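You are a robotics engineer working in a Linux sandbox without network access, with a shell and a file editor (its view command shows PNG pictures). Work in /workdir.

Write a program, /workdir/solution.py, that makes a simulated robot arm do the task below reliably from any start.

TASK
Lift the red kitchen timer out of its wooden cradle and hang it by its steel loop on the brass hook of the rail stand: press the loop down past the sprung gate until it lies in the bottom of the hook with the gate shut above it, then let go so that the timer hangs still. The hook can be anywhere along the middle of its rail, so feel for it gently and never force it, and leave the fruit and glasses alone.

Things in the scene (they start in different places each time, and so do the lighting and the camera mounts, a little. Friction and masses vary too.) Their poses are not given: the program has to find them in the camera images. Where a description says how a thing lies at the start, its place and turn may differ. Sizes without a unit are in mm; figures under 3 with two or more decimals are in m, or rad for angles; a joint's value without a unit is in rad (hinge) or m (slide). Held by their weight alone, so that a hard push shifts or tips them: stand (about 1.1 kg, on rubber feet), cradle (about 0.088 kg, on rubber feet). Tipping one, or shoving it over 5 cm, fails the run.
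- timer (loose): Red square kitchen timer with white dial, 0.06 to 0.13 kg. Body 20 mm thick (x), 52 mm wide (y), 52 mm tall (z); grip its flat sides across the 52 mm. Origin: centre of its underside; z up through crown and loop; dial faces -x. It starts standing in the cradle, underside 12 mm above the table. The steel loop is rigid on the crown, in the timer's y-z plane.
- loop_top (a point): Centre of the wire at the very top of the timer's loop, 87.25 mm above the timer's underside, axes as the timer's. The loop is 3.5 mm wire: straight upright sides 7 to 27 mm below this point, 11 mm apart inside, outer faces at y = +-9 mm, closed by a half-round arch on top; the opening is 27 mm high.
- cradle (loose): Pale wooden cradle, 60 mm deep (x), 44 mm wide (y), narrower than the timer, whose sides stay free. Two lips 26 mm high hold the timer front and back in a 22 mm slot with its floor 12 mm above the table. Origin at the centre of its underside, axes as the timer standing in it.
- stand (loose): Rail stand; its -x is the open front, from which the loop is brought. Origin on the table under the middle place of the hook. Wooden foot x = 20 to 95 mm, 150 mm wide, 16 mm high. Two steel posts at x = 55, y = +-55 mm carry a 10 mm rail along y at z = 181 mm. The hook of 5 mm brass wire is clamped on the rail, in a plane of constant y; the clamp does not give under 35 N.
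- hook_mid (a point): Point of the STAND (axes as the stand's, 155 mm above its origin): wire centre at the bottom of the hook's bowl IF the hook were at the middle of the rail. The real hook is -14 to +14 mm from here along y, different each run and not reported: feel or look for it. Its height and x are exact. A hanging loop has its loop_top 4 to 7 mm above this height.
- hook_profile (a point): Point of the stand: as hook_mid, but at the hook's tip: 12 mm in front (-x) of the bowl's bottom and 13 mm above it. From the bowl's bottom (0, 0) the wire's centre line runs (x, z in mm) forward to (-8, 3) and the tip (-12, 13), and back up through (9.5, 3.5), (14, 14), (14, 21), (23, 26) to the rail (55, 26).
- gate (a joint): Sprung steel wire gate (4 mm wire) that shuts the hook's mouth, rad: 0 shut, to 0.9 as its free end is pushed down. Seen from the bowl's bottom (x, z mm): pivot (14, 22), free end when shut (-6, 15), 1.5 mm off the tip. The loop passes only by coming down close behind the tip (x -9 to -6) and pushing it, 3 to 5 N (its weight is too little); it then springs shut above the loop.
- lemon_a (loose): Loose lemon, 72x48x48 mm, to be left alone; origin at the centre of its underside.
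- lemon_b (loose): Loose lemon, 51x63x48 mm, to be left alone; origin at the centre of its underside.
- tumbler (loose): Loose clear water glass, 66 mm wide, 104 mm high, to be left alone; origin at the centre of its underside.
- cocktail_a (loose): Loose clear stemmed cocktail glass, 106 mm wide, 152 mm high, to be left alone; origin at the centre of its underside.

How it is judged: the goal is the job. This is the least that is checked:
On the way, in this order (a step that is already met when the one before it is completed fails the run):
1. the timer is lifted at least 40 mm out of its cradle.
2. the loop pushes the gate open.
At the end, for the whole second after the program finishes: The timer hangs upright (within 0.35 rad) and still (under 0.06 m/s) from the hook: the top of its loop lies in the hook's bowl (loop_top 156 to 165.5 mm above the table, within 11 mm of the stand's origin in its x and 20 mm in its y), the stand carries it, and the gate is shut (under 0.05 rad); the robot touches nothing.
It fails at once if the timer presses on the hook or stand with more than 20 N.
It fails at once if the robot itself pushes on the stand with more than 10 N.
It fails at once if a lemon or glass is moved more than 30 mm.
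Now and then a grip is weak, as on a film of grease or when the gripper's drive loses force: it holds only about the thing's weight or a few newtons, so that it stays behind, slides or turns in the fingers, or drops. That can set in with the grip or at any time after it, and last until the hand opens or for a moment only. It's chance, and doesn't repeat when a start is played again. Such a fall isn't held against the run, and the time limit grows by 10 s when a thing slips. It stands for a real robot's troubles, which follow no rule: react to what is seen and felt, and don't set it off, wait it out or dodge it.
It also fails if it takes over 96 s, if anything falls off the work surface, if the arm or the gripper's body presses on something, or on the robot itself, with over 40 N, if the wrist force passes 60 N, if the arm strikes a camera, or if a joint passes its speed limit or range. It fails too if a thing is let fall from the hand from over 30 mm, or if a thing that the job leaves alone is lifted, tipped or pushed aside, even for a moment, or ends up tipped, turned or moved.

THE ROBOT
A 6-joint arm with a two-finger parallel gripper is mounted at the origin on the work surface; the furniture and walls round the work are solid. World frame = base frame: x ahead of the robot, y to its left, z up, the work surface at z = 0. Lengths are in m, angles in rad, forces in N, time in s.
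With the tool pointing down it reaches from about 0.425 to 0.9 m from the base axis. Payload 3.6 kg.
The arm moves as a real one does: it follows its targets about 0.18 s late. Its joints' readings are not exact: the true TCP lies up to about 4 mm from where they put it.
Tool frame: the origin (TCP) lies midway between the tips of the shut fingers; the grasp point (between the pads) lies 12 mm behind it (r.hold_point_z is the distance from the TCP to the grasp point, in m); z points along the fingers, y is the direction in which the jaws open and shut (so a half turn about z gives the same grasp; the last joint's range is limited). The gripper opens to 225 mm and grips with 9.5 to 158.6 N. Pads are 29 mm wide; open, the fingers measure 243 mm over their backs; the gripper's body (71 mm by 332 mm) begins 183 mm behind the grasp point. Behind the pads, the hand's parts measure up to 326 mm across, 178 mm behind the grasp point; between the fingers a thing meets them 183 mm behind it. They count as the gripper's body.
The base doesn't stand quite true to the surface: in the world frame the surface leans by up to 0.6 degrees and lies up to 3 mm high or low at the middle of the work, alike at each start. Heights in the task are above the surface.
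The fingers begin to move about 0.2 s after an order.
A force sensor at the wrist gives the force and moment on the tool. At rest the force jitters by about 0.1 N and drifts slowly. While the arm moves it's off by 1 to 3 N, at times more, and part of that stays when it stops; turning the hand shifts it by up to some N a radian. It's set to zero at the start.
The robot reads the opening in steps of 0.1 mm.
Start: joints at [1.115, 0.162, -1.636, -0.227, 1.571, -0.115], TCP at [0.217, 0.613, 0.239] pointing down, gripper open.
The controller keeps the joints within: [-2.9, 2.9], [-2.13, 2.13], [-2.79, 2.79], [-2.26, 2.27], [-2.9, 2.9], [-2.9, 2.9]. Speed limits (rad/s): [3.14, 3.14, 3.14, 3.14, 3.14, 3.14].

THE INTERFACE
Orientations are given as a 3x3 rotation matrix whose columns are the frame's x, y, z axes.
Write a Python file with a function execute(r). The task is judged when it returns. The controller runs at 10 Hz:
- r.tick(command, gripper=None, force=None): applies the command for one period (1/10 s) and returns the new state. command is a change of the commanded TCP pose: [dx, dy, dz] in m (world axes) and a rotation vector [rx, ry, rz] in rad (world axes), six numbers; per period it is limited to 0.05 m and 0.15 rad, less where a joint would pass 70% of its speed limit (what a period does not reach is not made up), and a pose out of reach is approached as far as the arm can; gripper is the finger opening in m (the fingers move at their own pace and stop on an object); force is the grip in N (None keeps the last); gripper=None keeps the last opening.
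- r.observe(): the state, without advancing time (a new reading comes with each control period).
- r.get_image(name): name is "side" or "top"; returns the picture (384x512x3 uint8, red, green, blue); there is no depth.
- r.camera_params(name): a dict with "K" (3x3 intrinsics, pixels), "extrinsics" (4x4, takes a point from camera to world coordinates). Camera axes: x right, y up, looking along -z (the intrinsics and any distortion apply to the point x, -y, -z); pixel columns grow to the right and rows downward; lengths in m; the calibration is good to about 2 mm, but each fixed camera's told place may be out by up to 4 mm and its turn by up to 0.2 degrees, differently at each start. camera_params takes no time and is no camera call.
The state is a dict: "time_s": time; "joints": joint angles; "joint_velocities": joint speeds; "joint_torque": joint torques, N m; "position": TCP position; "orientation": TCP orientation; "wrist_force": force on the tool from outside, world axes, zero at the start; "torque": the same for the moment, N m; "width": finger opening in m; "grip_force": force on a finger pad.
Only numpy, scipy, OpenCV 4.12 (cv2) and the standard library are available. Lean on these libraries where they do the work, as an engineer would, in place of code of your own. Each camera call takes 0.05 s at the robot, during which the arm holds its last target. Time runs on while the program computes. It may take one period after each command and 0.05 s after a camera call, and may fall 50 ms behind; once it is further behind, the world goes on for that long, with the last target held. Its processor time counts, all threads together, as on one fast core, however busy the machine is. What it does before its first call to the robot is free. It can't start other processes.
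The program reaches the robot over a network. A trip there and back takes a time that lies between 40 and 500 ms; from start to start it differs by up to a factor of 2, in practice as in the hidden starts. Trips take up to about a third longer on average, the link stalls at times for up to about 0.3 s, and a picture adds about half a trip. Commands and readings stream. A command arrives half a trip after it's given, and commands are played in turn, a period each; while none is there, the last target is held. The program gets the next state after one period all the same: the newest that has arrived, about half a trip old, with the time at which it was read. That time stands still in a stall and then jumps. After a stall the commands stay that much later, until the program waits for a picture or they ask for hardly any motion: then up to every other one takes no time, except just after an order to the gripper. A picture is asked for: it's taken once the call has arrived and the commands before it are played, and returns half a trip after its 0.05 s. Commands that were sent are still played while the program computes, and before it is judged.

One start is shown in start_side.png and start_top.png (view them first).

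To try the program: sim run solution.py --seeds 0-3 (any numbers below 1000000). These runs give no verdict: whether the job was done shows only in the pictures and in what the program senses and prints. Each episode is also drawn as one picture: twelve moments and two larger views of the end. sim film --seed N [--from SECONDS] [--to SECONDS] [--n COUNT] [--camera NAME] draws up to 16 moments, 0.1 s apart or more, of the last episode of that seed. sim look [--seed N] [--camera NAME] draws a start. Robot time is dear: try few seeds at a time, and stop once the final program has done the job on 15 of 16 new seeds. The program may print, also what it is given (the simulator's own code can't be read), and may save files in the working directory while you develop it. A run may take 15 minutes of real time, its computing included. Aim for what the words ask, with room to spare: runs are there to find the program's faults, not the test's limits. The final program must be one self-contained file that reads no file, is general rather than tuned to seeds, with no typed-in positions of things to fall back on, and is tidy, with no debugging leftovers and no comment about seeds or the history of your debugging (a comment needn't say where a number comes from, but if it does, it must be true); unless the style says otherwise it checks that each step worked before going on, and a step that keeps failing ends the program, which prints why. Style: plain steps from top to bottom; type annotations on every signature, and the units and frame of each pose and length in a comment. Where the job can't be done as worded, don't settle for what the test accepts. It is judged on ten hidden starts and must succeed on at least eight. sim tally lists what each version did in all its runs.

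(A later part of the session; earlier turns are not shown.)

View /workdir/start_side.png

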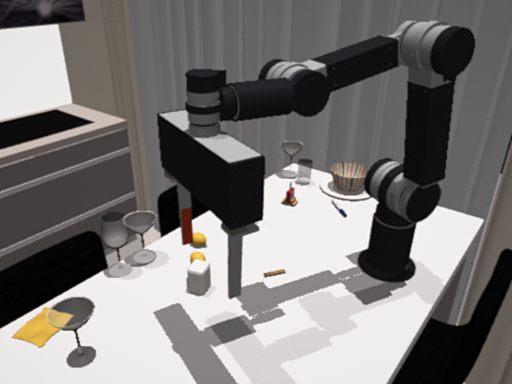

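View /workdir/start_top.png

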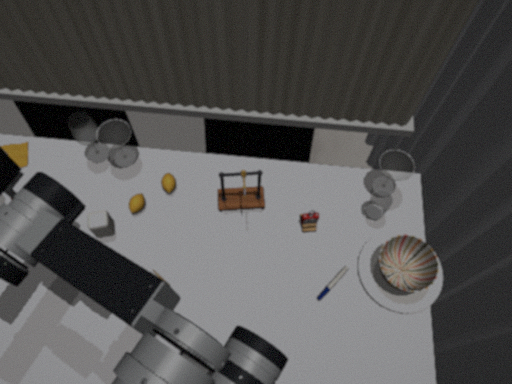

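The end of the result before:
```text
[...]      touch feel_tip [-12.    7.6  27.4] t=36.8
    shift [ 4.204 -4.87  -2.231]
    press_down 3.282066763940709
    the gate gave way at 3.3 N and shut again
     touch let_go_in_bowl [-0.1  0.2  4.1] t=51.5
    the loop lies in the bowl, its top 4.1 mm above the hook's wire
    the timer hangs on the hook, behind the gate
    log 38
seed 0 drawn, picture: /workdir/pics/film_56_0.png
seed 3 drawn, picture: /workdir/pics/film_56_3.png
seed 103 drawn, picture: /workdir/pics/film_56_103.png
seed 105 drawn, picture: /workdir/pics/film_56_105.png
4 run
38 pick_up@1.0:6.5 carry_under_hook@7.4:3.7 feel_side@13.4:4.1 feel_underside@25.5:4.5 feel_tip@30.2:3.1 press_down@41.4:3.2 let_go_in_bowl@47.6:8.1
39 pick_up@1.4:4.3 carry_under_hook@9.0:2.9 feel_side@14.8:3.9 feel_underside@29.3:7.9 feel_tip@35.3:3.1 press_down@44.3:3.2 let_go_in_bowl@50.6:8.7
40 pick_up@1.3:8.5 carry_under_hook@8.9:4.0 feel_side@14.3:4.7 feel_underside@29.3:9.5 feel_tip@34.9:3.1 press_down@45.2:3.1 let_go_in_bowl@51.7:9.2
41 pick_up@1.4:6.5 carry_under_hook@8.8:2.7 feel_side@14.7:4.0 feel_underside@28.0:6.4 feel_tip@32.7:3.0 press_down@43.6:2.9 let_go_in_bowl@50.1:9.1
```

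```bash
cd /workdir && awk 'length>120' solution.py; wc -l solution.py; cat solution.py
```

```bash
cd /workdir && sim run solution.py --seeds 200-207
```

```text
666 solution.py
"""Hang the kitchen timer by its loop on the gated hook of the rail stand.

The top camera gives the timer and the stand to about 10 mm. The hand takes the timer from
above, finds the hook with three light touches of the loop (side, underside, tip), threads
the loop over the tip, presses it past the gate, lowers it into the bowl and lets go.

Frames
  world: the robot's base; x ahead, y left, z up; m.
  hook:  where the top of the held loop is, seen from the wire's centre at the bottom of the
         bowl; axes as the stand's (x to the back, y along the rail, z up); mm.
Angles are in rad, forces in N, speeds in m/s.
"""
import itertools
from dataclasses import dataclass
from typing import Any, Callable, Iterator, Optional

import cv2
import numpy as np
from scipy.optimize import least_squares
from scipy.spatial.transform import Rotation

cv2.setNumThreads(1)

Array = np.ndarray
MM = 1e-3  # m
PERIOD = 0.1  # s
UP = np.array([0.0, 0.0, 1.0])  # world
TOOL_DOWN = np.diag([1.0, -1.0, -1.0])  # world; fingers down, jaws along y
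TRIES = 4

# The timer, the cradle and the stand; m.
TIMER_WIDTH = 0.052
TIMER_THICKNESS = 0.020
LOOP_TOP = 0.08725  # above the timer's underside
CRADLE_FLOOR = 0.012  # above the table
FOOT_HEIGHT = 0.016  # above the table
BOWL_HEIGHT = 0.155  # above the table

# The hand; m.
PAD_HALF_WIDTH = 0.0145
OPEN = 0.088
SHUT = 0.044  # short of the hook's wire, should the timer be lost
GRIP_HEIGHT = 0.018  # TCP above the underside of an upright timer
FLAT_GRIP_HEIGHT = 0.009  # TCP above what a fallen timer lies on
TRAVEL_HEIGHT = 0.25  # TCP, world z; the held timer clears the stand and the glasses
FIRM, LIGHT = 50.0, 10.0  # grip, N
WEAK = 40.0  # N; a firm grip that reads less is not to be trusted

# Places of the loop; hook frame, mm.
WIRE_GAP = 4.25  # between the centres of the loop's wire and the hook's when they touch
SIDE_GAP = 11.5  # y when the loop's outer side touches the hook
UPRIGHT_Y = 7.25  # y when an upright of the loop faces the tip
TIP_X = -12.0
FRONT_X = -38.0  # the timer can go up and down here, clear of the tip
NEAR_X = -29.0  # the loop can go up and down here, clear of the tip
BELOW_Z = -13.0  # the loop can pass under the bowl here
THREAD_Z = 22.5  # the tip faces the middle of the loop's opening
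PRESS_PATH = [(-8.0, 0.0, 14.5), (-6.0, 0.0, 7.5)]  # down the inside of the hook's front
NOTCH = (-9.5, 0.0, 16.0)  # resting on the shut gate, behind the tip
INSIDE = (-1.0, 0.0, 9.5)  # free, between the shut gate and the bowl


class StepFailed(Exception):
    """A step did not have the effect it should; the message says why."""


def yaw_matrix(yaw: float) -> Array:
    """Turn about the vertical."""
    return Rotation.from_rotvec(yaw * UP).as_matrix()


def at_height(point: Array, height: float) -> Array:
    """The point with its z replaced (world, m)."""
    return np.array([point[0], point[1], height])


# ---------------------------------------------------------------- seeing

def box(x: tuple, y: tuple, z: tuple) -> Array:
    """Corners (m) of a box given by its extents (mm), both in the thing's own frame."""
    return np.array(list(itertools.product(x, y, z))) * MM


# Rough shapes, each in its thing's own frame, listed from back to front as the camera sees them.
BOX_FACES = [[0, 1, 3, 2], [4, 6, 7, 5], [0, 4, 5, 1], [2, 3, 7, 6], [0, 2, 6, 4], [1, 5, 7, 3]]
TIMER = np.array([box((-10, 10), (-26, 26), (0, 52)), box((-10.5, -10), (-19, 19), (5, 45)),
                  box((-5, 5), (-6, 6), (52, 60))])
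CRADLED_TIMER = np.array([box((-30, 30), (-22, 22), (0, 12)), box((11, 19), (-22, 22), (12, 26)),
                          *(TIMER + CRADLE_FLOOR * UP), box((-19, -11), (-22, 22), (12, 26))])
FLAT_TIMER = np.array([box((-26, 26), (-26, 26), (0, 20)), box((-18, 18), (-18, 18), (20, 20.5))])
FLAT_LOOP = np.array([(x, y, 10) for x in range(40, 58, 3) for y in (-7, 7)]) * MM  # points on its wire
STAND = np.array([box((20, 95), (-75, 75), (2, 16)), box((50, 60), (-60, -50), (16, 181)),
                  box((50, 60), (50, 60), (16, 181)), box((50, 60), (-60, 60), (176, 186))])
HOOK = np.array([box((47, 63), (-7, 7), (173, 189)), box((18, 47), (-2.5, 2.5), (179, 183)),
                 box((-12, 14), (-2.5, 2.5), (168, 176))])


@dataclass
class TimerPose:
    place: Array  # world, m: the point under the middle of the body, on whatever bears it
    yaw: float  # world: of the timer's x axis or, if it lies flat, of the way its loop points
    flat: bool = False


def placed(points: Array, pose: Array) -> Array:
    """Points of a thing's own frame in the world (m); pose starts with its x, y (world, m) and yaw."""
    return points @ yaw_matrix(pose[2]).T + at_height(pose, 0.0)


def project(camera: dict, points: Array) -> Array:
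    """Pixels (column, row) of points (world, m)."""
    pose = camera["extrinsics"]
    rays = ((points - pose[:3, 3]) @ pose[:3, :3] * [1, -1, -1]) @ camera["K"].T
    return rays[..., :2] / rays[..., 2:]


def unproject(camera: dict, pixel: Array, height: float) -> Array:
    """The point (world, m) that a pixel shows at a height (world z, m)."""
    pose = camera["extrinsics"]
    ray = pose[:3, :3] @ (np.linalg.solve(camera["K"], [*pixel, 1.0]) * [1, -1, -1])
    return pose[:3, 3] + ray * (height - pose[2, 3]) / ray[2]


def take_picture(r: Any, name: str, shots: int) -> Array:
    """The mean of some shots, scaled so that the white table is 1 in each colour."""
    picture = np.mean([r.get_image(name) for _ in range(shots)], axis=0).astype(np.float32)
    grey = picture.mean(axis=2)
    return picture / np.median(picture[grey >= np.percentile(grey, 70)], axis=0)


def chroma(picture: Array) -> Array:
    """Red minus green, and green minus blue: nought on the table and in its shadows."""
    return -np.diff(picture, axis=2)


def redness(picture: Array) -> Array:
    """High on the timer's case; nought on wood, brass, lemons and greys."""
    colour = chroma(picture)
    return np.maximum(colour[..., 0] - 2 * np.abs(colour[..., 1]), 0)


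def window(image: Array, pixel: Array, size: int) -> tuple[Array, Array]:
    """The square of size pixels about a pixel, and its top left pixel."""
    corner = np.clip(np.round(pixel - size / 2).astype(int), 0, np.array(image.shape[1::-1]) - size)
    return image[corner[1]:corner[1] + size, corner[0]:corner[0] + size], corner


def face_cover(camera: dict, boxes: Array, corner: Array, size: int) -> Array:
    """How much of each pixel of a window (rows) the background and each visible face (columns) cover."""
    fine = 4
    labels = np.zeros((size * fine, size * fine), np.uint8)
    faces = ((project(camera, boxes) - corner + 0.5) * fine - 0.5)[:, BOX_FACES].reshape(-1, 4, 2)
    for label, face in enumerate(faces, 1):
        if cv2.contourArea(face.astype(np.float32), oriented=True) < 0:
            cv2.fillConvexPoly(labels, np.round(face * 16).astype(np.int32), label, shift=4)
    masks = [cv2.resize((labels == label).astype(np.float32), (size, size), interpolation=cv2.INTER_AREA)
             for label in np.flatnonzero(np.bincount(labels.ravel()))]
    return np.stack([cv2.GaussianBlur(mask, (0, 0), 0.7).ravel() for mask in masks], axis=1)


def fit_model(camera: dict, image: Array, centre: Array, size: int, model: Callable[[Array], Array],
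              guesses: list, step: list) -> tuple[Array, float]:
    """Fit boxes with one free colour a face to the window of size pixels about centre (world, m).

    model gives the boxes (world, m) for a pose; step is a just visible change of each of the
    pose's numbers. Returns the best pose and the share of the window's variance it leaves over.
    """
    seen, corner = window(image, project(camera, centre), size)
    seen = seen.reshape(size * size, -1)

    def misfit(steps: Array, guess: Array) -> Array:
        cover = face_cover(camera, model(guess + steps * step), corner, size)
        colours = np.linalg.solve(cover.T @ cover + 0.01 * np.eye(cover.shape[1]), cover.T @ seen)
        return (cover @ colours - seen).ravel()

    def slopes(steps: Array, guess: Array) -> Array:
        return np.stack([misfit(steps + d, guess) - misfit(steps - d, guess) for d in np.eye(len(step))], axis=1) / 2

    fits = [least_squares(misfit, np.zeros(len(step)), slopes, args=(np.array(guess),),
                          max_nfev=12, xtol=1e-2, ftol=1e-3) for guess in guesses]
    best = int(np.argmin([fit.cost for fit in fits]))
    return guesses[best] + fits[best].x * step, 2 * fits[best].cost / np.sum((seen - seen.mean(axis=0)) ** 2)


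def find_stand(camera: dict, picture: Array) -> Array:
    """The stand's x, y (world, m) and yaw, and the hook's y (stand's frame, m)."""
    colour = chroma(picture)
    hue = cv2.cvtColor(cv2.GaussianBlur(picture, (0, 0), 0.7), cv2.COLOR_RGB2HSV)[..., 0]  # degrees
    brown = ((hue > 12) & (hue < 34) & (colour[..., 0] > 0.1)).astype(np.uint8)
    _, _, stats, centres = cv2.connectedComponentsWithStats(cv2.morphologyEx(brown, cv2.MORPH_CLOSE, np.ones((3, 3))))
    areas = stats[1:, cv2.CC_STAT_AREA]
    if areas.max(initial=0) < 300:
        raise StepFailed("the stand's foot is not to be seen")
    foot = unproject(camera, centres[1 + np.argmax(areas)], FOOT_HEIGHT)  # world, m
    pose, _ = fit_model(camera, colour, foot + 0.06 * UP, 72,
                        lambda p: placed(np.vstack([STAND, HOOK + [0, p[3], 0]]), p),
                        [[foot[0] - STAND[0, :, 0].mean(), foot[1], 0.0, y] for y in (-0.01, 0.0, 0.01)],
                        [MM, MM, 0.02, 2 * MM])
    pose[3] = np.clip(pose[3], -0.014, 0.014)
    return pose


def find_red_spot(picture: Array) -> Array:
    """The pixel in the middle of the reddest patch."""
    red = redness(picture)
    _, peak, _, pixel = cv2.minMaxLoc(cv2.GaussianBlur(red, (0, 0), 5))
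    if peak < 0.06:
        raise StepFailed("the timer is not to be seen")
    patch, corner = window(red, np.array(pixel), 36)
    return corner + np.argwhere(patch > 0.35 * patch.max()).mean(axis=0)[::-1]


def find_cradled_timer(camera: dict, picture: Array) -> TimerPose:
    """The timer as it stands in its cradle."""
    top = unproject(camera, find_red_spot(picture), CRADLE_FLOOR + TIMER_WIDTH)  # world, m
    pose, _ = fit_model(camera, chroma(picture), top - 0.025 * UP, 32, lambda p: placed(CRADLED_TIMER, p),
                        [[top[0], top[1], yaw] for yaw in (-0.3, 0.3)], [MM, MM, 0.04])
    return TimerPose(at_height(pose, CRADLE_FLOOR), pose[2])


def find_lost_timer(camera: dict, picture: Array, first_picture: Array, cradled: TimerPose) -> TimerPose:
    """The timer after it left the hand: still in the cradle, upright on the table, or flat."""
    spot, red = find_red_spot(picture), redness(picture)
    top, middle = unproject(camera, spot, TIMER_WIDTH), unproject(camera, spot, TIMER_THICKNESS)  # world, m
    floor = CRADLE_FLOOR if np.linalg.norm((top - cradled.place)[:2]) < 0.03 else 0.0  # world z, m
    upright, upright_misfit = fit_model(camera, red, middle, 40, lambda p: placed(TIMER + floor * UP, p),
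                                        [[top[0], top[1], yaw] for yaw in (-1.2, -0.4, 0.4, 1.2)], [MM, MM, 0.04])
    flat, flat_misfit = fit_model(camera, red, middle, 40, lambda p: placed(FLAT_TIMER, p),
                                  [[middle[0], middle[1], yaw] for yaw in (-0.5, 0.0, 0.5)], [MM, MM, 0.04])
    if upright_misfit < flat_misfit:
        return TimerPose(at_height(upright, floor), upright[2])

    # The loop sticks out from the side of the square body where the picture has changed most.
    change = cv2.GaussianBlur(np.abs(picture - first_picture).sum(axis=2), (0, 0), 0.7)
    yaws = flat[2] + np.arange(4) * np.pi / 2
    pixels = np.array([project(camera, placed(FLAT_LOOP, [*flat[:2], yaw])) for yaw in yaws], np.float32)
    along_loop = cv2.remap(change, pixels, None, cv2.INTER_LINEAR)
    return TimerPose(at_height(flat, 0.0), yaws[np.argmax(np.percentile(along_loop, 25, axis=1))], flat=True)


# ---------------------------------------------------------------- moving and feeling

class Arm:
    """Commands the TCP by its pose in the world (m), and watches over the grip."""

    def __init__(self, r: Any) -> None:
        self.r = r
        self.state = r.observe()
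        self.home, self.home_turn = self.state["position"].copy(), self.state["orientation"].copy()
        self.target, self.turn = self.home, self.home_turn
        self.idle_force = np.zeros(3)  # world: the wrist's reading when nothing is touched
        self.holding = False

    def push(self) -> Array:
        """The force (world) with which something pushes on the hand or the timer."""
        return self.state["wrist_force"] - self.idle_force

    def step(self, position: Array, turn: Optional[Array] = None, **gripper: float) -> bool:
        """Command a pose for one period; True if a new reading has come."""
        turn = self.turn if turn is None else turn
        before = self.state["time_s"]
        spin = Rotation.from_matrix(turn @ self.turn.T).as_rotvec()
        self.state = self.r.tick([*(position - self.target), *spin], **gripper)
        self.target, self.turn = position, turn
        if self.holding and self.state["width"] < TIMER_WIDTH - 0.004:
            self.holding = False
            raise StepFailed("the timer slipped out of the fingers")
        return self.state["time_s"] > before

    def move(self, position: Array, turn: Optional[Array] = None, speed: float = 0.07) -> None:
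        """Go straight through free space, starting and stopping smoothly; speed is the peak."""
        start, start_turn = self.target, self.turn
        spin = np.zeros(3) if turn is None else Rotation.from_matrix(turn @ start_turn.T).as_rotvec()
        duration = np.pi / 2 * max(np.linalg.norm(position - start) / speed, np.linalg.norm(spin) / 1.1)  # s
        for phase in np.linspace(0, np.pi, int(duration / PERIOD) + 4)[1:]:
            part = (1 - np.cos(phase)) / 2
            self.step(start + part * (position - start), Rotation.from_rotvec(part * spin).as_matrix() @ start_turn)

    def settle(self) -> Array:
        """Wait for the arm to arrive; returns the wrist force there (world)."""
        readings = []
        for _ in range(25):
            if self.step(self.target):
                readings = readings[-2:] + [self.state]
            miss = max((np.linalg.norm(s["position"] - self.target) for s in readings), default=np.inf)  # m
            if len(readings) == 3 and miss < 1.5 * MM:
                break
        if miss > 7 * MM:  # the controller has cut a command short: go on from where the arm is
            self.target, self.turn = self.state["position"], self.state["orientation"]
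            raise StepFailed("the arm does not reach its target")
        return np.median([s["wrist_force"] for s in readings], axis=0)

    def creep(self, path: list, speed: float) -> Iterator[Array]:
        """Follow points (world, m) at a steady speed, yielding the TCP (world, m) of each new reading."""
< truncated lines 296-335 >
...], 0.003):
            if self.push() @ direction < 0.8:
                return (before + position) / 2
            before = position
        return None

    def open_hand(self) -> None:
        """Open the fingers and wait until they are well clear of the timer."""
        self.holding = False
        self.step(self.target, gripper=OPEN)
        for _ in range(25):
            if self.state["width"] > TIMER_WIDTH + 0.008:
                return
            self.step(self.target)
        raise StepFailed("the fingers do not open")

    def close_hand(self) -> None:
        """Grip the timer across its width, anew if the grip has no force."""
        for _ in range(TRIES):
            self.step(self.target, gripper=SHUT, force=FIRM)
            steady = 0
            for _ in range(18):
                self.step(self.target)
                gripped = self.state["grip_force"] > WEAK and abs(self.state["width"] - TIMER_WIDTH) < 0.003
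                steady = steady + 1 if gripped else 0
                if steady == 4:
                    self.holding = True
                    return
            missed = self.state["width"] < TIMER_WIDTH - 0.004
            self.open_hand()
            if missed:
                break
        raise StepFailed("the fingers get no firm hold on the timer's sides")


class Hook:
    """The hook frame: first as the camera has it, then as the touches correct it."""

    def __init__(self, stand: Array) -> None:
        self.stand = stand  # as find_stand gives it
        self.axes = yaw_matrix(stand[2])  # world
        self.bowl = placed(np.array([0.0, stand[3], BOWL_HEIGHT]), stand)  # world, m, as seen
        self.shift = np.zeros(3)  # of the felt frame from the seen one; stand's axes, mm
        self.side_known = False

    def new_grip(self, raised: float = 0.0) -> None:
        """Forget what depended on the last grip; the new one is raised (m) above GRIP_HEIGHT."""
        self.shift = np.array([0.0, self.shift[1], raised / MM])

    def tcp(self, x: float, y: float, z: float) -> Array:
        """The TCP (world, m) that puts the loop at a place (hook frame, mm)."""
        return self.bowl - (LOOP_TOP - GRIP_HEIGHT) * UP + self.axes @ (self.shift + [x, y, z]) * MM

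    def loop(self, tcp: Array) -> Array:
        """The loop's place (hook frame, mm) for a TCP (world, m)."""
        return self.axes.T @ (tcp - self.tcp(0, 0, 0)) / MM


# ---------------------------------------------------------------- getting the timer in hand

def plan_grip(timer: TimerPose, hook: Hook) -> tuple[Array, Array]:
    """The TCP (world, m) and orientation that grip the timer from above, clear of the stand."""
    outward = np.arctan2(timer.place[1], timer.place[0])
    yaw = outward + (timer.yaw - outward + np.pi / 2) % np.pi - np.pi / 2
    height = timer.place[2] + (FLAT_GRIP_HEIGHT if timer.flat else GRIP_HEIGHT)  # world z, m

    # The patches of table that the closing fingers sweep, with a margin; hand's frame, m.
    sweep = np.array([(x, side * y, 0) for x in np.linspace(-0.018, 0.018, 10)
                      for y in np.linspace(0.019, 0.056, 10) for side in (-1, 1)])
    for offset in (0.0, -0.005, 0.005, -0.01, 0.01):  # along the jaws, m; closing draws the timer over
        grip = at_height(placed(np.array([0.0, offset, 0.0]), [*timer.place[:2], yaw]), height)  # world, m
        x, y, _ = ((placed(sweep, [*grip[:2], yaw]) - at_height(hook.stand, 0.0)) @ hook.axes).T  # stand's frame, m
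        under_rail = (abs(x - 0.055) < 0.007) & (abs(y) < 0.062)
        under_hook = (x > -0.015) & (x < 0.055) & (abs(y - hook.stand[3]) < 0.003)
        over_foot = (x > 0.018) & (x < 0.097) & (abs(y) < 0.077)
        if not np.any(under_rail | under_hook):
            if np.any(over_foot):
                grip[2] = max(height, FOOT_HEIGHT + FLAT_GRIP_HEIGHT)
            return grip, yaw_matrix(yaw) @ TOOL_DOWN
    raise StepFailed("the timer lies where the stand is in the fingers' way")


def pick_up(arm: Arm, hook: Hook, grip: Array, turn: Array) -> None:
    """Grip the timer with the TCP at grip (world, m) and lift it free."""
    arm.step(arm.target, gripper=OPEN)
    arm.move(at_height(grip, TRAVEL_HEIGHT), turn, 0.45)
    arm.move(grip, speed=0.28)
    arm.settle()
    arm.close_hand()
    arm.move(grip + 0.04 * UP, speed=0.1)
    x, y, z = hook.loop(arm.target)
    if -80 < x < 50 and abs(y) < 80:  # it had fallen under the hook
        arm.move(hook.tcp(-80, y, z), speed=0.15)


def set_down(arm: Arm, place: Array) -> None:
    """Let the timer go on the table, which it should meet with the TCP near place (world, m)."""
    arm.move(place + 0.035 * UP, speed=0.35)
    arm.step(arm.target, force=LIGHT)  # the timer slides in the fingers before it presses hard
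    arm.move(place, speed=0.045)
    arm.open_hand()


def stand_upright(arm: Arm, timer: TimerPose, grip: Array) -> None:
    """Turn a flat timer, picked up with the TCP at grip (world, m), into an upright one in the hand.

    It is laid on the free table by the hand's start, gripped with the hand leaning an eighth
    of a turn one way, stood up with it leaning the other way, and gripped again from above.
    """
    spot = at_height(0.85 * arm.home, 0.0)  # world, m
    turn = yaw_matrix(np.arctan2(spot[1], spot[0]) - np.pi / 2) @ TOOL_DOWN
    loopward = turn @ arm.turn.T @ yaw_matrix(timer.yaw)[:, 0]  # world
    lean = Rotation.from_rotvec(np.pi / 4 * np.cross(UP, loopward)).as_matrix()
    arm.move(at_height(arm.target, TRAVEL_HEIGHT), speed=0.4)
    arm.move(at_height(spot, TRAVEL_HEIGHT), turn, 0.5)
    set_down(arm, at_height(spot, grip[2]))

    height = 0.006 + PAD_HALF_WIDTH * np.sin(np.pi / 4)  # TCP, world z, m; the pads' corners clear the table
    arm.move(at_height(spot, height + 0.01), lean @ turn)
    arm.move(at_height(spot, height))
    arm.settle()
    arm.close_hand()
    arm.move(at_height(spot, 0.05), speed=0.15)
    arm.move(arm.target, lean.T @ turn)
    set_down(arm, at_height(spot, TIMER_WIDTH / 2))

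    standing = spot + (height - TIMER_THICKNESS / 2) * loopward  # world, m
    arm.move(at_height(standing, GRIP_HEIGHT + 0.005), turn)
    arm.move(at_height(standing, GRIP_HEIGHT))
    arm.settle()
    arm.close_hand()


def regrip_on_table(arm: Arm, hook: Hook) -> None:
    """Stand a timer that has shifted in the fingers in front of the stand, and grip it afresh."""
    _, y, z = hook.loop(arm.target)
    arm.move(hook.tcp(FRONT_X, y, z))
    set_down(arm, at_height(arm.target, GRIP_HEIGHT))
    arm.settle()
    arm.close_hand()


# ---------------------------------------------------------------- hanging it

def carry_under_hook(arm: Arm, hook: Hook) -> None:
    """Bring the loop under the bowl from the front, with the hook between the fingers."""
    front, turn = hook.tcp(FRONT_X, 0, BELOW_Z), hook.axes @ TOOL_DOWN  # world, m
    if np.linalg.norm((front - arm.target)[:2]) > 0.06:
        arm.move(at_height(arm.target, TRAVEL_HEIGHT), speed=0.3)
        arm.move(at_height(front, TRAVEL_HEIGHT), turn, 0.35)
        arm.move(front + 0.03 * UP, speed=0.25)
    arm.move(front, turn, 0.12)
    arm.move(hook.tcp(0, 0, BELOW_Z))


def feel_side(arm: Arm, hook: Hook) -> None:
    """Find the hook's y: raise the loop beside it, and touch it with the loop's outer side."""
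    # The hook has room between loop and finger for y from 11.5 to 23.5; it is safer to err towards the loop.
    y, stride, beside_z = 14.5, 7.0, 12.0  # hook frame, mm; at beside_z the uprights are level with the bowl
    idle_force = arm.settle()
    arm.move(hook.tcp(0, y, BELOW_Z), speed=0.03)
    if (arm.settle() - idle_force) @ hook.axes[:, 1] < -1.0:  # a finger is against the hook
        y -= stride
        arm.move(hook.tcp(0, y, BELOW_Z))
    for _ in range(3):
        arch = arm.feel(hook.tcp(0, y, beside_z), speed=0.006)
        if arch is None:
            break
        y += stride
        arm.move(hook.tcp(0, y, hook.loop(arch)[2] - 3))
    else:
        raise StepFailed("the loop finds no room beside the hook")
    if arm.feel(hook.tcp(0, y - 15, beside_z), back=-0.001) is None:
        raise StepFailed("the loop's side did not meet the hook")
    # Even a light touch can turn the stand a little, so the hook is where the touch ends.
    parting = arm.draw_off(arm.target + 0.008 * hook.axes[:, 1])
    if parting is None:
        raise StepFailed("the loop's side does not come free of the hook")
    hook.shift[1] += hook.loop(parting)[1] - SIDE_GAP
    hook.side_known = True
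    arm.move(hook.tcp(0, SIDE_GAP + 4, beside_z))
    arm.move(hook.tcp(0, SIDE_GAP + 4, BELOW_Z))
    arm.move(hook.tcp(0, 0, BELOW_Z))


def feel_underside(arm: Arm, hook: Hook) -> None:
    """Find the hook's z: touch the bowl from below with the top of the loop."""
    touch = arm.feel(hook.tcp(0, 0, 10 - WIRE_GAP), speed=0.003, back=0.0)
    if touch is None:
        hook.side_known = False
        raise StepFailed("the loop's top did not meet the hook")
    hook.shift[2] += hook.loop(touch)[2] + WIRE_GAP
    arm.move(hook.tcp(NEAR_X, 0, -18))  # aslant: sticking joints make a move straight down begin upwards


def feel_tip(arm: Arm, hook: Hook) -> None:
    """Find the hook's x: touch its tip from the front with an upright of the loop."""
    level_z = 27.0  # hook z, mm: the tip is halfway up the upright
    arm.move(hook.tcp(NEAR_X, UPRIGHT_Y, level_z))
    touch = arm.feel(hook.tcp(-1, UPRIGHT_Y, level_z))
    if touch is None:
        raise StepFailed("the loop's upright did not meet the hook's tip")
    error = hook.loop(touch)[0] - (TIP_X - WIRE_GAP)  # hook x, mm
    hook.shift[0] += error
    hook.shift[2] -= error ** 2 / 32  # the underside was felt that far from the round bowl's lowest point
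    arm.move(hook.tcp(TIP_X - 9, UPRIGHT_Y, level_z))


def thread_loop(arm: Arm, hook: Hook) -> None:
    """Feel the tip and pass the loop's opening over it, to above the gate's free end."""
    for first_try in (True, False):
        feel_tip(arm, hook)
        arm.move(hook.tcp(TIP_X - 9, 0, THREAD_Z))
        if arm.feel(hook.tcp(-7.5, 0, THREAD_Z), speed=0.006) is None:
            return
        push = hook.axes.T @ arm.push()  # stand's axes
        arm.move(hook.tcp(NEAR_X, 0, THREAD_Z))
        if not first_try or np.argmax(np.abs(push)) != 1:
            break
        print("the loop grazed the hook's tip: correcting sideways")
        hook.shift[1] += 2.5 * np.sign(push[1])
    hook.side_known = False
    raise StepFailed("the loop caught on the hook's tip")


def press_down(arm: Arm, hook: Hook) -> float:
    """Press down until the gate gives way; returns the most it pushed back."""
    peak, last = 0.0, 0.0
    for position in arm.creep([hook.tcp(*point) for point in PRESS_PATH], 0.003):
        push = np.linalg.norm(arm.push())
        peak = max(peak, min(push, last))
        snapped = peak > 1.5 and max(push, last) < 0.8 and hook.loop(position)[2] < 15
        if snapped or push > 6:
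            break
        last = push
    return peak


def regrip_on_gate(arm: Arm, hook: Hook) -> None:
    """Let a timer that slid in the fingers hang on the shut gate, and grip it afresh."""
    arm.move(hook.tcp(-6.5, 0, INSIDE[2] + 1))
    arm.settle()
    arm.draw_off(hook.tcp(-7, 0, 20))
    arm.open_hand()
    arm.move(hook.tcp(*NOTCH))
    arm.settle()
    arm.close_hand()


def pass_gate(arm: Arm, hook: Hook) -> None:
    """Press the loop past the gate: it has passed when, having been resisted, it is free inside the hook."""
    arm.idle_force = arm.settle()
    for _ in range(TRIES):
        peak = press_down(arm, hook)
        if peak < 0.8:
            break
        arm.move(hook.tcp(*INSIDE), speed=0.015)
        # A timer that slides on the gate leaves its weight there; only a firm push rules that out.
        if np.linalg.norm(arm.settle() - arm.idle_force) < (1.0 if peak > 2.3 else 0.5):
            print(f"the gate gave way at {peak:.1f} N and shut again")
            return
        print("the loop is still on the gate: gripping afresh")
        regrip_on_gate(arm, hook)
    arm.move(hook.tcp(-7.5, 0, THREAD_Z), speed=0.015)
    raise StepFailed("the loop did not get past the gate")


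def let_go_in_bowl(arm: Arm, hook: Hook) -> None:
    """Lower the loop until it touches the bowl, open the hand and lift it away."""
    touch = arm.feel(hook.tcp(0, 0, 1), speed=0.002, force=0.8, back=0.0, firm=False)
    if touch is None:
        print("the bowl was not felt, but the loop is behind the gate: letting go")
    else:
        print(f"the loop lies in the bowl, its top {hook.loop(touch)[2]:.1f} mm above the hook's wire")
    arm.open_hand()
    arm.move(at_height(arm.target, TRAVEL_HEIGHT), speed=0.25)


def check_hanging(r: Any, hook: Hook) -> None:
    """See in the side camera that the red case hangs under the hook."""
    body = hook.bowl + (WIRE_GAP * MM - LOOP_TOP + TIMER_WIDTH / 2) * UP  # world, m
    patch, _ = window(redness(take_picture(r, "side", 1)), project(r.camera_params("side"), body), 20)
    if np.count_nonzero(patch > 0.08) < 12:
        raise StepFailed("the timer is not to be seen under the hook")


def hang_timer(r: Any) -> None:
    """The job, begun again from wherever the timer is if a step on the way to the gate fails."""
    arm = Arm(r)
    camera = r.camera_params("top")
    first_picture = take_picture(r, "top", 2)
    hook = Hook(find_stand(camera, first_picture))
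    timer = cradled = find_cradled_timer(camera, first_picture)

    for attempt in range(1, TRIES + 1):
        try:
            if arm.holding:
                regrip_on_table(arm, hook)
                hook.new_grip()
            else:
                if attempt > 1:
                    arm.move(at_height(arm.target, TRAVEL_HEIGHT), speed=0.35)
                    arm.move(arm.home, arm.home_turn, 0.5)
                    arm.settle()
                    timer = find_lost_timer(camera, take_picture(r, "top", 2), first_picture, cradled)
                grip, turn = plan_grip(timer, hook)
                pick_up(arm, hook, grip, turn)
                if timer.flat:
                    stand_upright(arm, timer, grip)
                hook.new_grip(0.0 if timer.flat else grip[2] - timer.place[2] - GRIP_HEIGHT)
            carry_under_hook(arm, hook)
            if not hook.side_known:
                feel_side(arm, hook)
            feel_underside(arm, hook)
            thread_loop(arm, hook)
            pass_gate(arm, hook)
            break
        except StepFailed as why:
            print(f"attempt {attempt} failed at {arm.state['time_s']:.1f} s: {why}")
    else:
        raise StepFailed(f"{TRIES} attempts failed")

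    let_go_in_bowl(arm, hook)
    check_hanging(r, hook)


def execute(r: Any) -> None:
    """Do the job and say how it ended."""
    try:
        hang_timer(r)
        print("the timer hangs on the hook, behind the gate")
    except StepFailed as why:
        print(f"stopped: {why}")
```

```text
seed 200: ran (58.52 s, 0.72 s of it while the program computed)
  peaks (forces smoothed over 0.04 s; joint_speed as a share of its limit): {'wrist_N': 8.79, 'joint_speed': 0.28}
  printed:
    the gate gave way at 2.9 N and shut again
    the loop lies in the bowl, its top 3.9 mm above the hook's wire
    the timer hangs on the hook, behind the gate
seed 201: ran (54.53 s, 0.58 s of it while the program computed)
  peaks (forces smoothed over 0.04 s; joint_speed as a share of its limit): {'wrist_N': 8.57, 'joint_speed': 0.29}
  printed:
    the gate gave way at 3.4 N and shut again
    the loop lies in the bowl, its top 4.0 mm above the hook's wire
    the timer hangs on the hook, behind the gate
seed 202: ran (58.35 s, 0.79 s of it while the program computed)
  peaks (forces smoothed over 0.04 s; joint_speed as a share of its limit): {'wrist_N': 9.1, 'joint_speed': 0.29}
  printed:
    the gate gave way at 3.4 N and shut again
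    the loop lies in the bowl, its top 4.0 mm above the hook's wire
    the timer hangs on the hook, behind the gate
seed 203: ran (57.03 s, 0.59 s of it while the program computed)
  peaks (forces smoothed over 0.04 s; joint_speed as a share of its limit): {'wrist_N': 7.89, 'joint_speed': 0.29}
  printed:
    the gate gave way at 3.3 N and shut again
    the loop lies in the bowl, its top 3.9 mm above the hook's wire
    the timer hangs on the hook, behind the gate
seed 204: ran (58.46 s, 0.46 s of it while the program computed)
  peaks (forces smoothed over 0.04 s; joint_speed as a share of its limit): {'wrist_N': 7.48, 'joint_speed': 0.27}
  printed:
    the gate gave way at 3.6 N and shut again
    the loop lies in the bowl, its top 4.0 mm above the hook's wire
    the timer hangs on the hook, behind the gate
seed 205: ran (57.9 s, 0.64 s of it while the program computed)
  peaks (forces smoothed over 0.04 s; joint_speed as a share of its limit): {'wrist_N': 8.57, 'joint_speed': 0.31}
  printed:
    the gate gave way at 3.0 N and shut again
    the loop lies in the bowl, its top 4.1 mm above the hook's wire
    the timer hangs on the hook, behind the gate
seed 206: ran (56.35 s, 0.69 s of it while the program computed)
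  peaks (forces smoothed over 0.04 s; joint_speed as a share of its limit): {'wrist_N': 11.55, 'joint_speed': 0.24}
  printed:
    the gate gave way at 3.4 N and shut again
    the loop lies in the bowl, its top 3.8 mm above the hook's wire
    the timer hangs on the hook, behind the gate
seed 207: ran (54.7 s, 0.72 s of it while the program computed)
  peaks (forces smoothed over 0.04 s; joint_speed as a share of its limit): {'wrist_N': 6.52, 'joint_speed': 0.23}
  printed:
    the gate gave way at 2.9 N and shut again
    the loop lies in the bowl, its top 3.9 mm above the hook's wire
    the timer hangs on the hook, behind the gate
seed 200 drawn, picture: /workdir/pics/film_64_200.png
seed 201 drawn, picture: /workdir/pics/film_64_201.png
seed 202 drawn, picture: /workdir/pics/film_64_202.png
seed 203 drawn, picture: /workdir/pics/film_64_203.png
seed 204 drawn, picture: /workdir/pics/film_64_204.png
seed 205 drawn, picture: /workdir/pics/film_64_205.png
seed 206 drawn, picture: /workdir/pics/film_64_206.png
seed 207 drawn, picture: /workdir/pics/film_64_207.png
8 run
```

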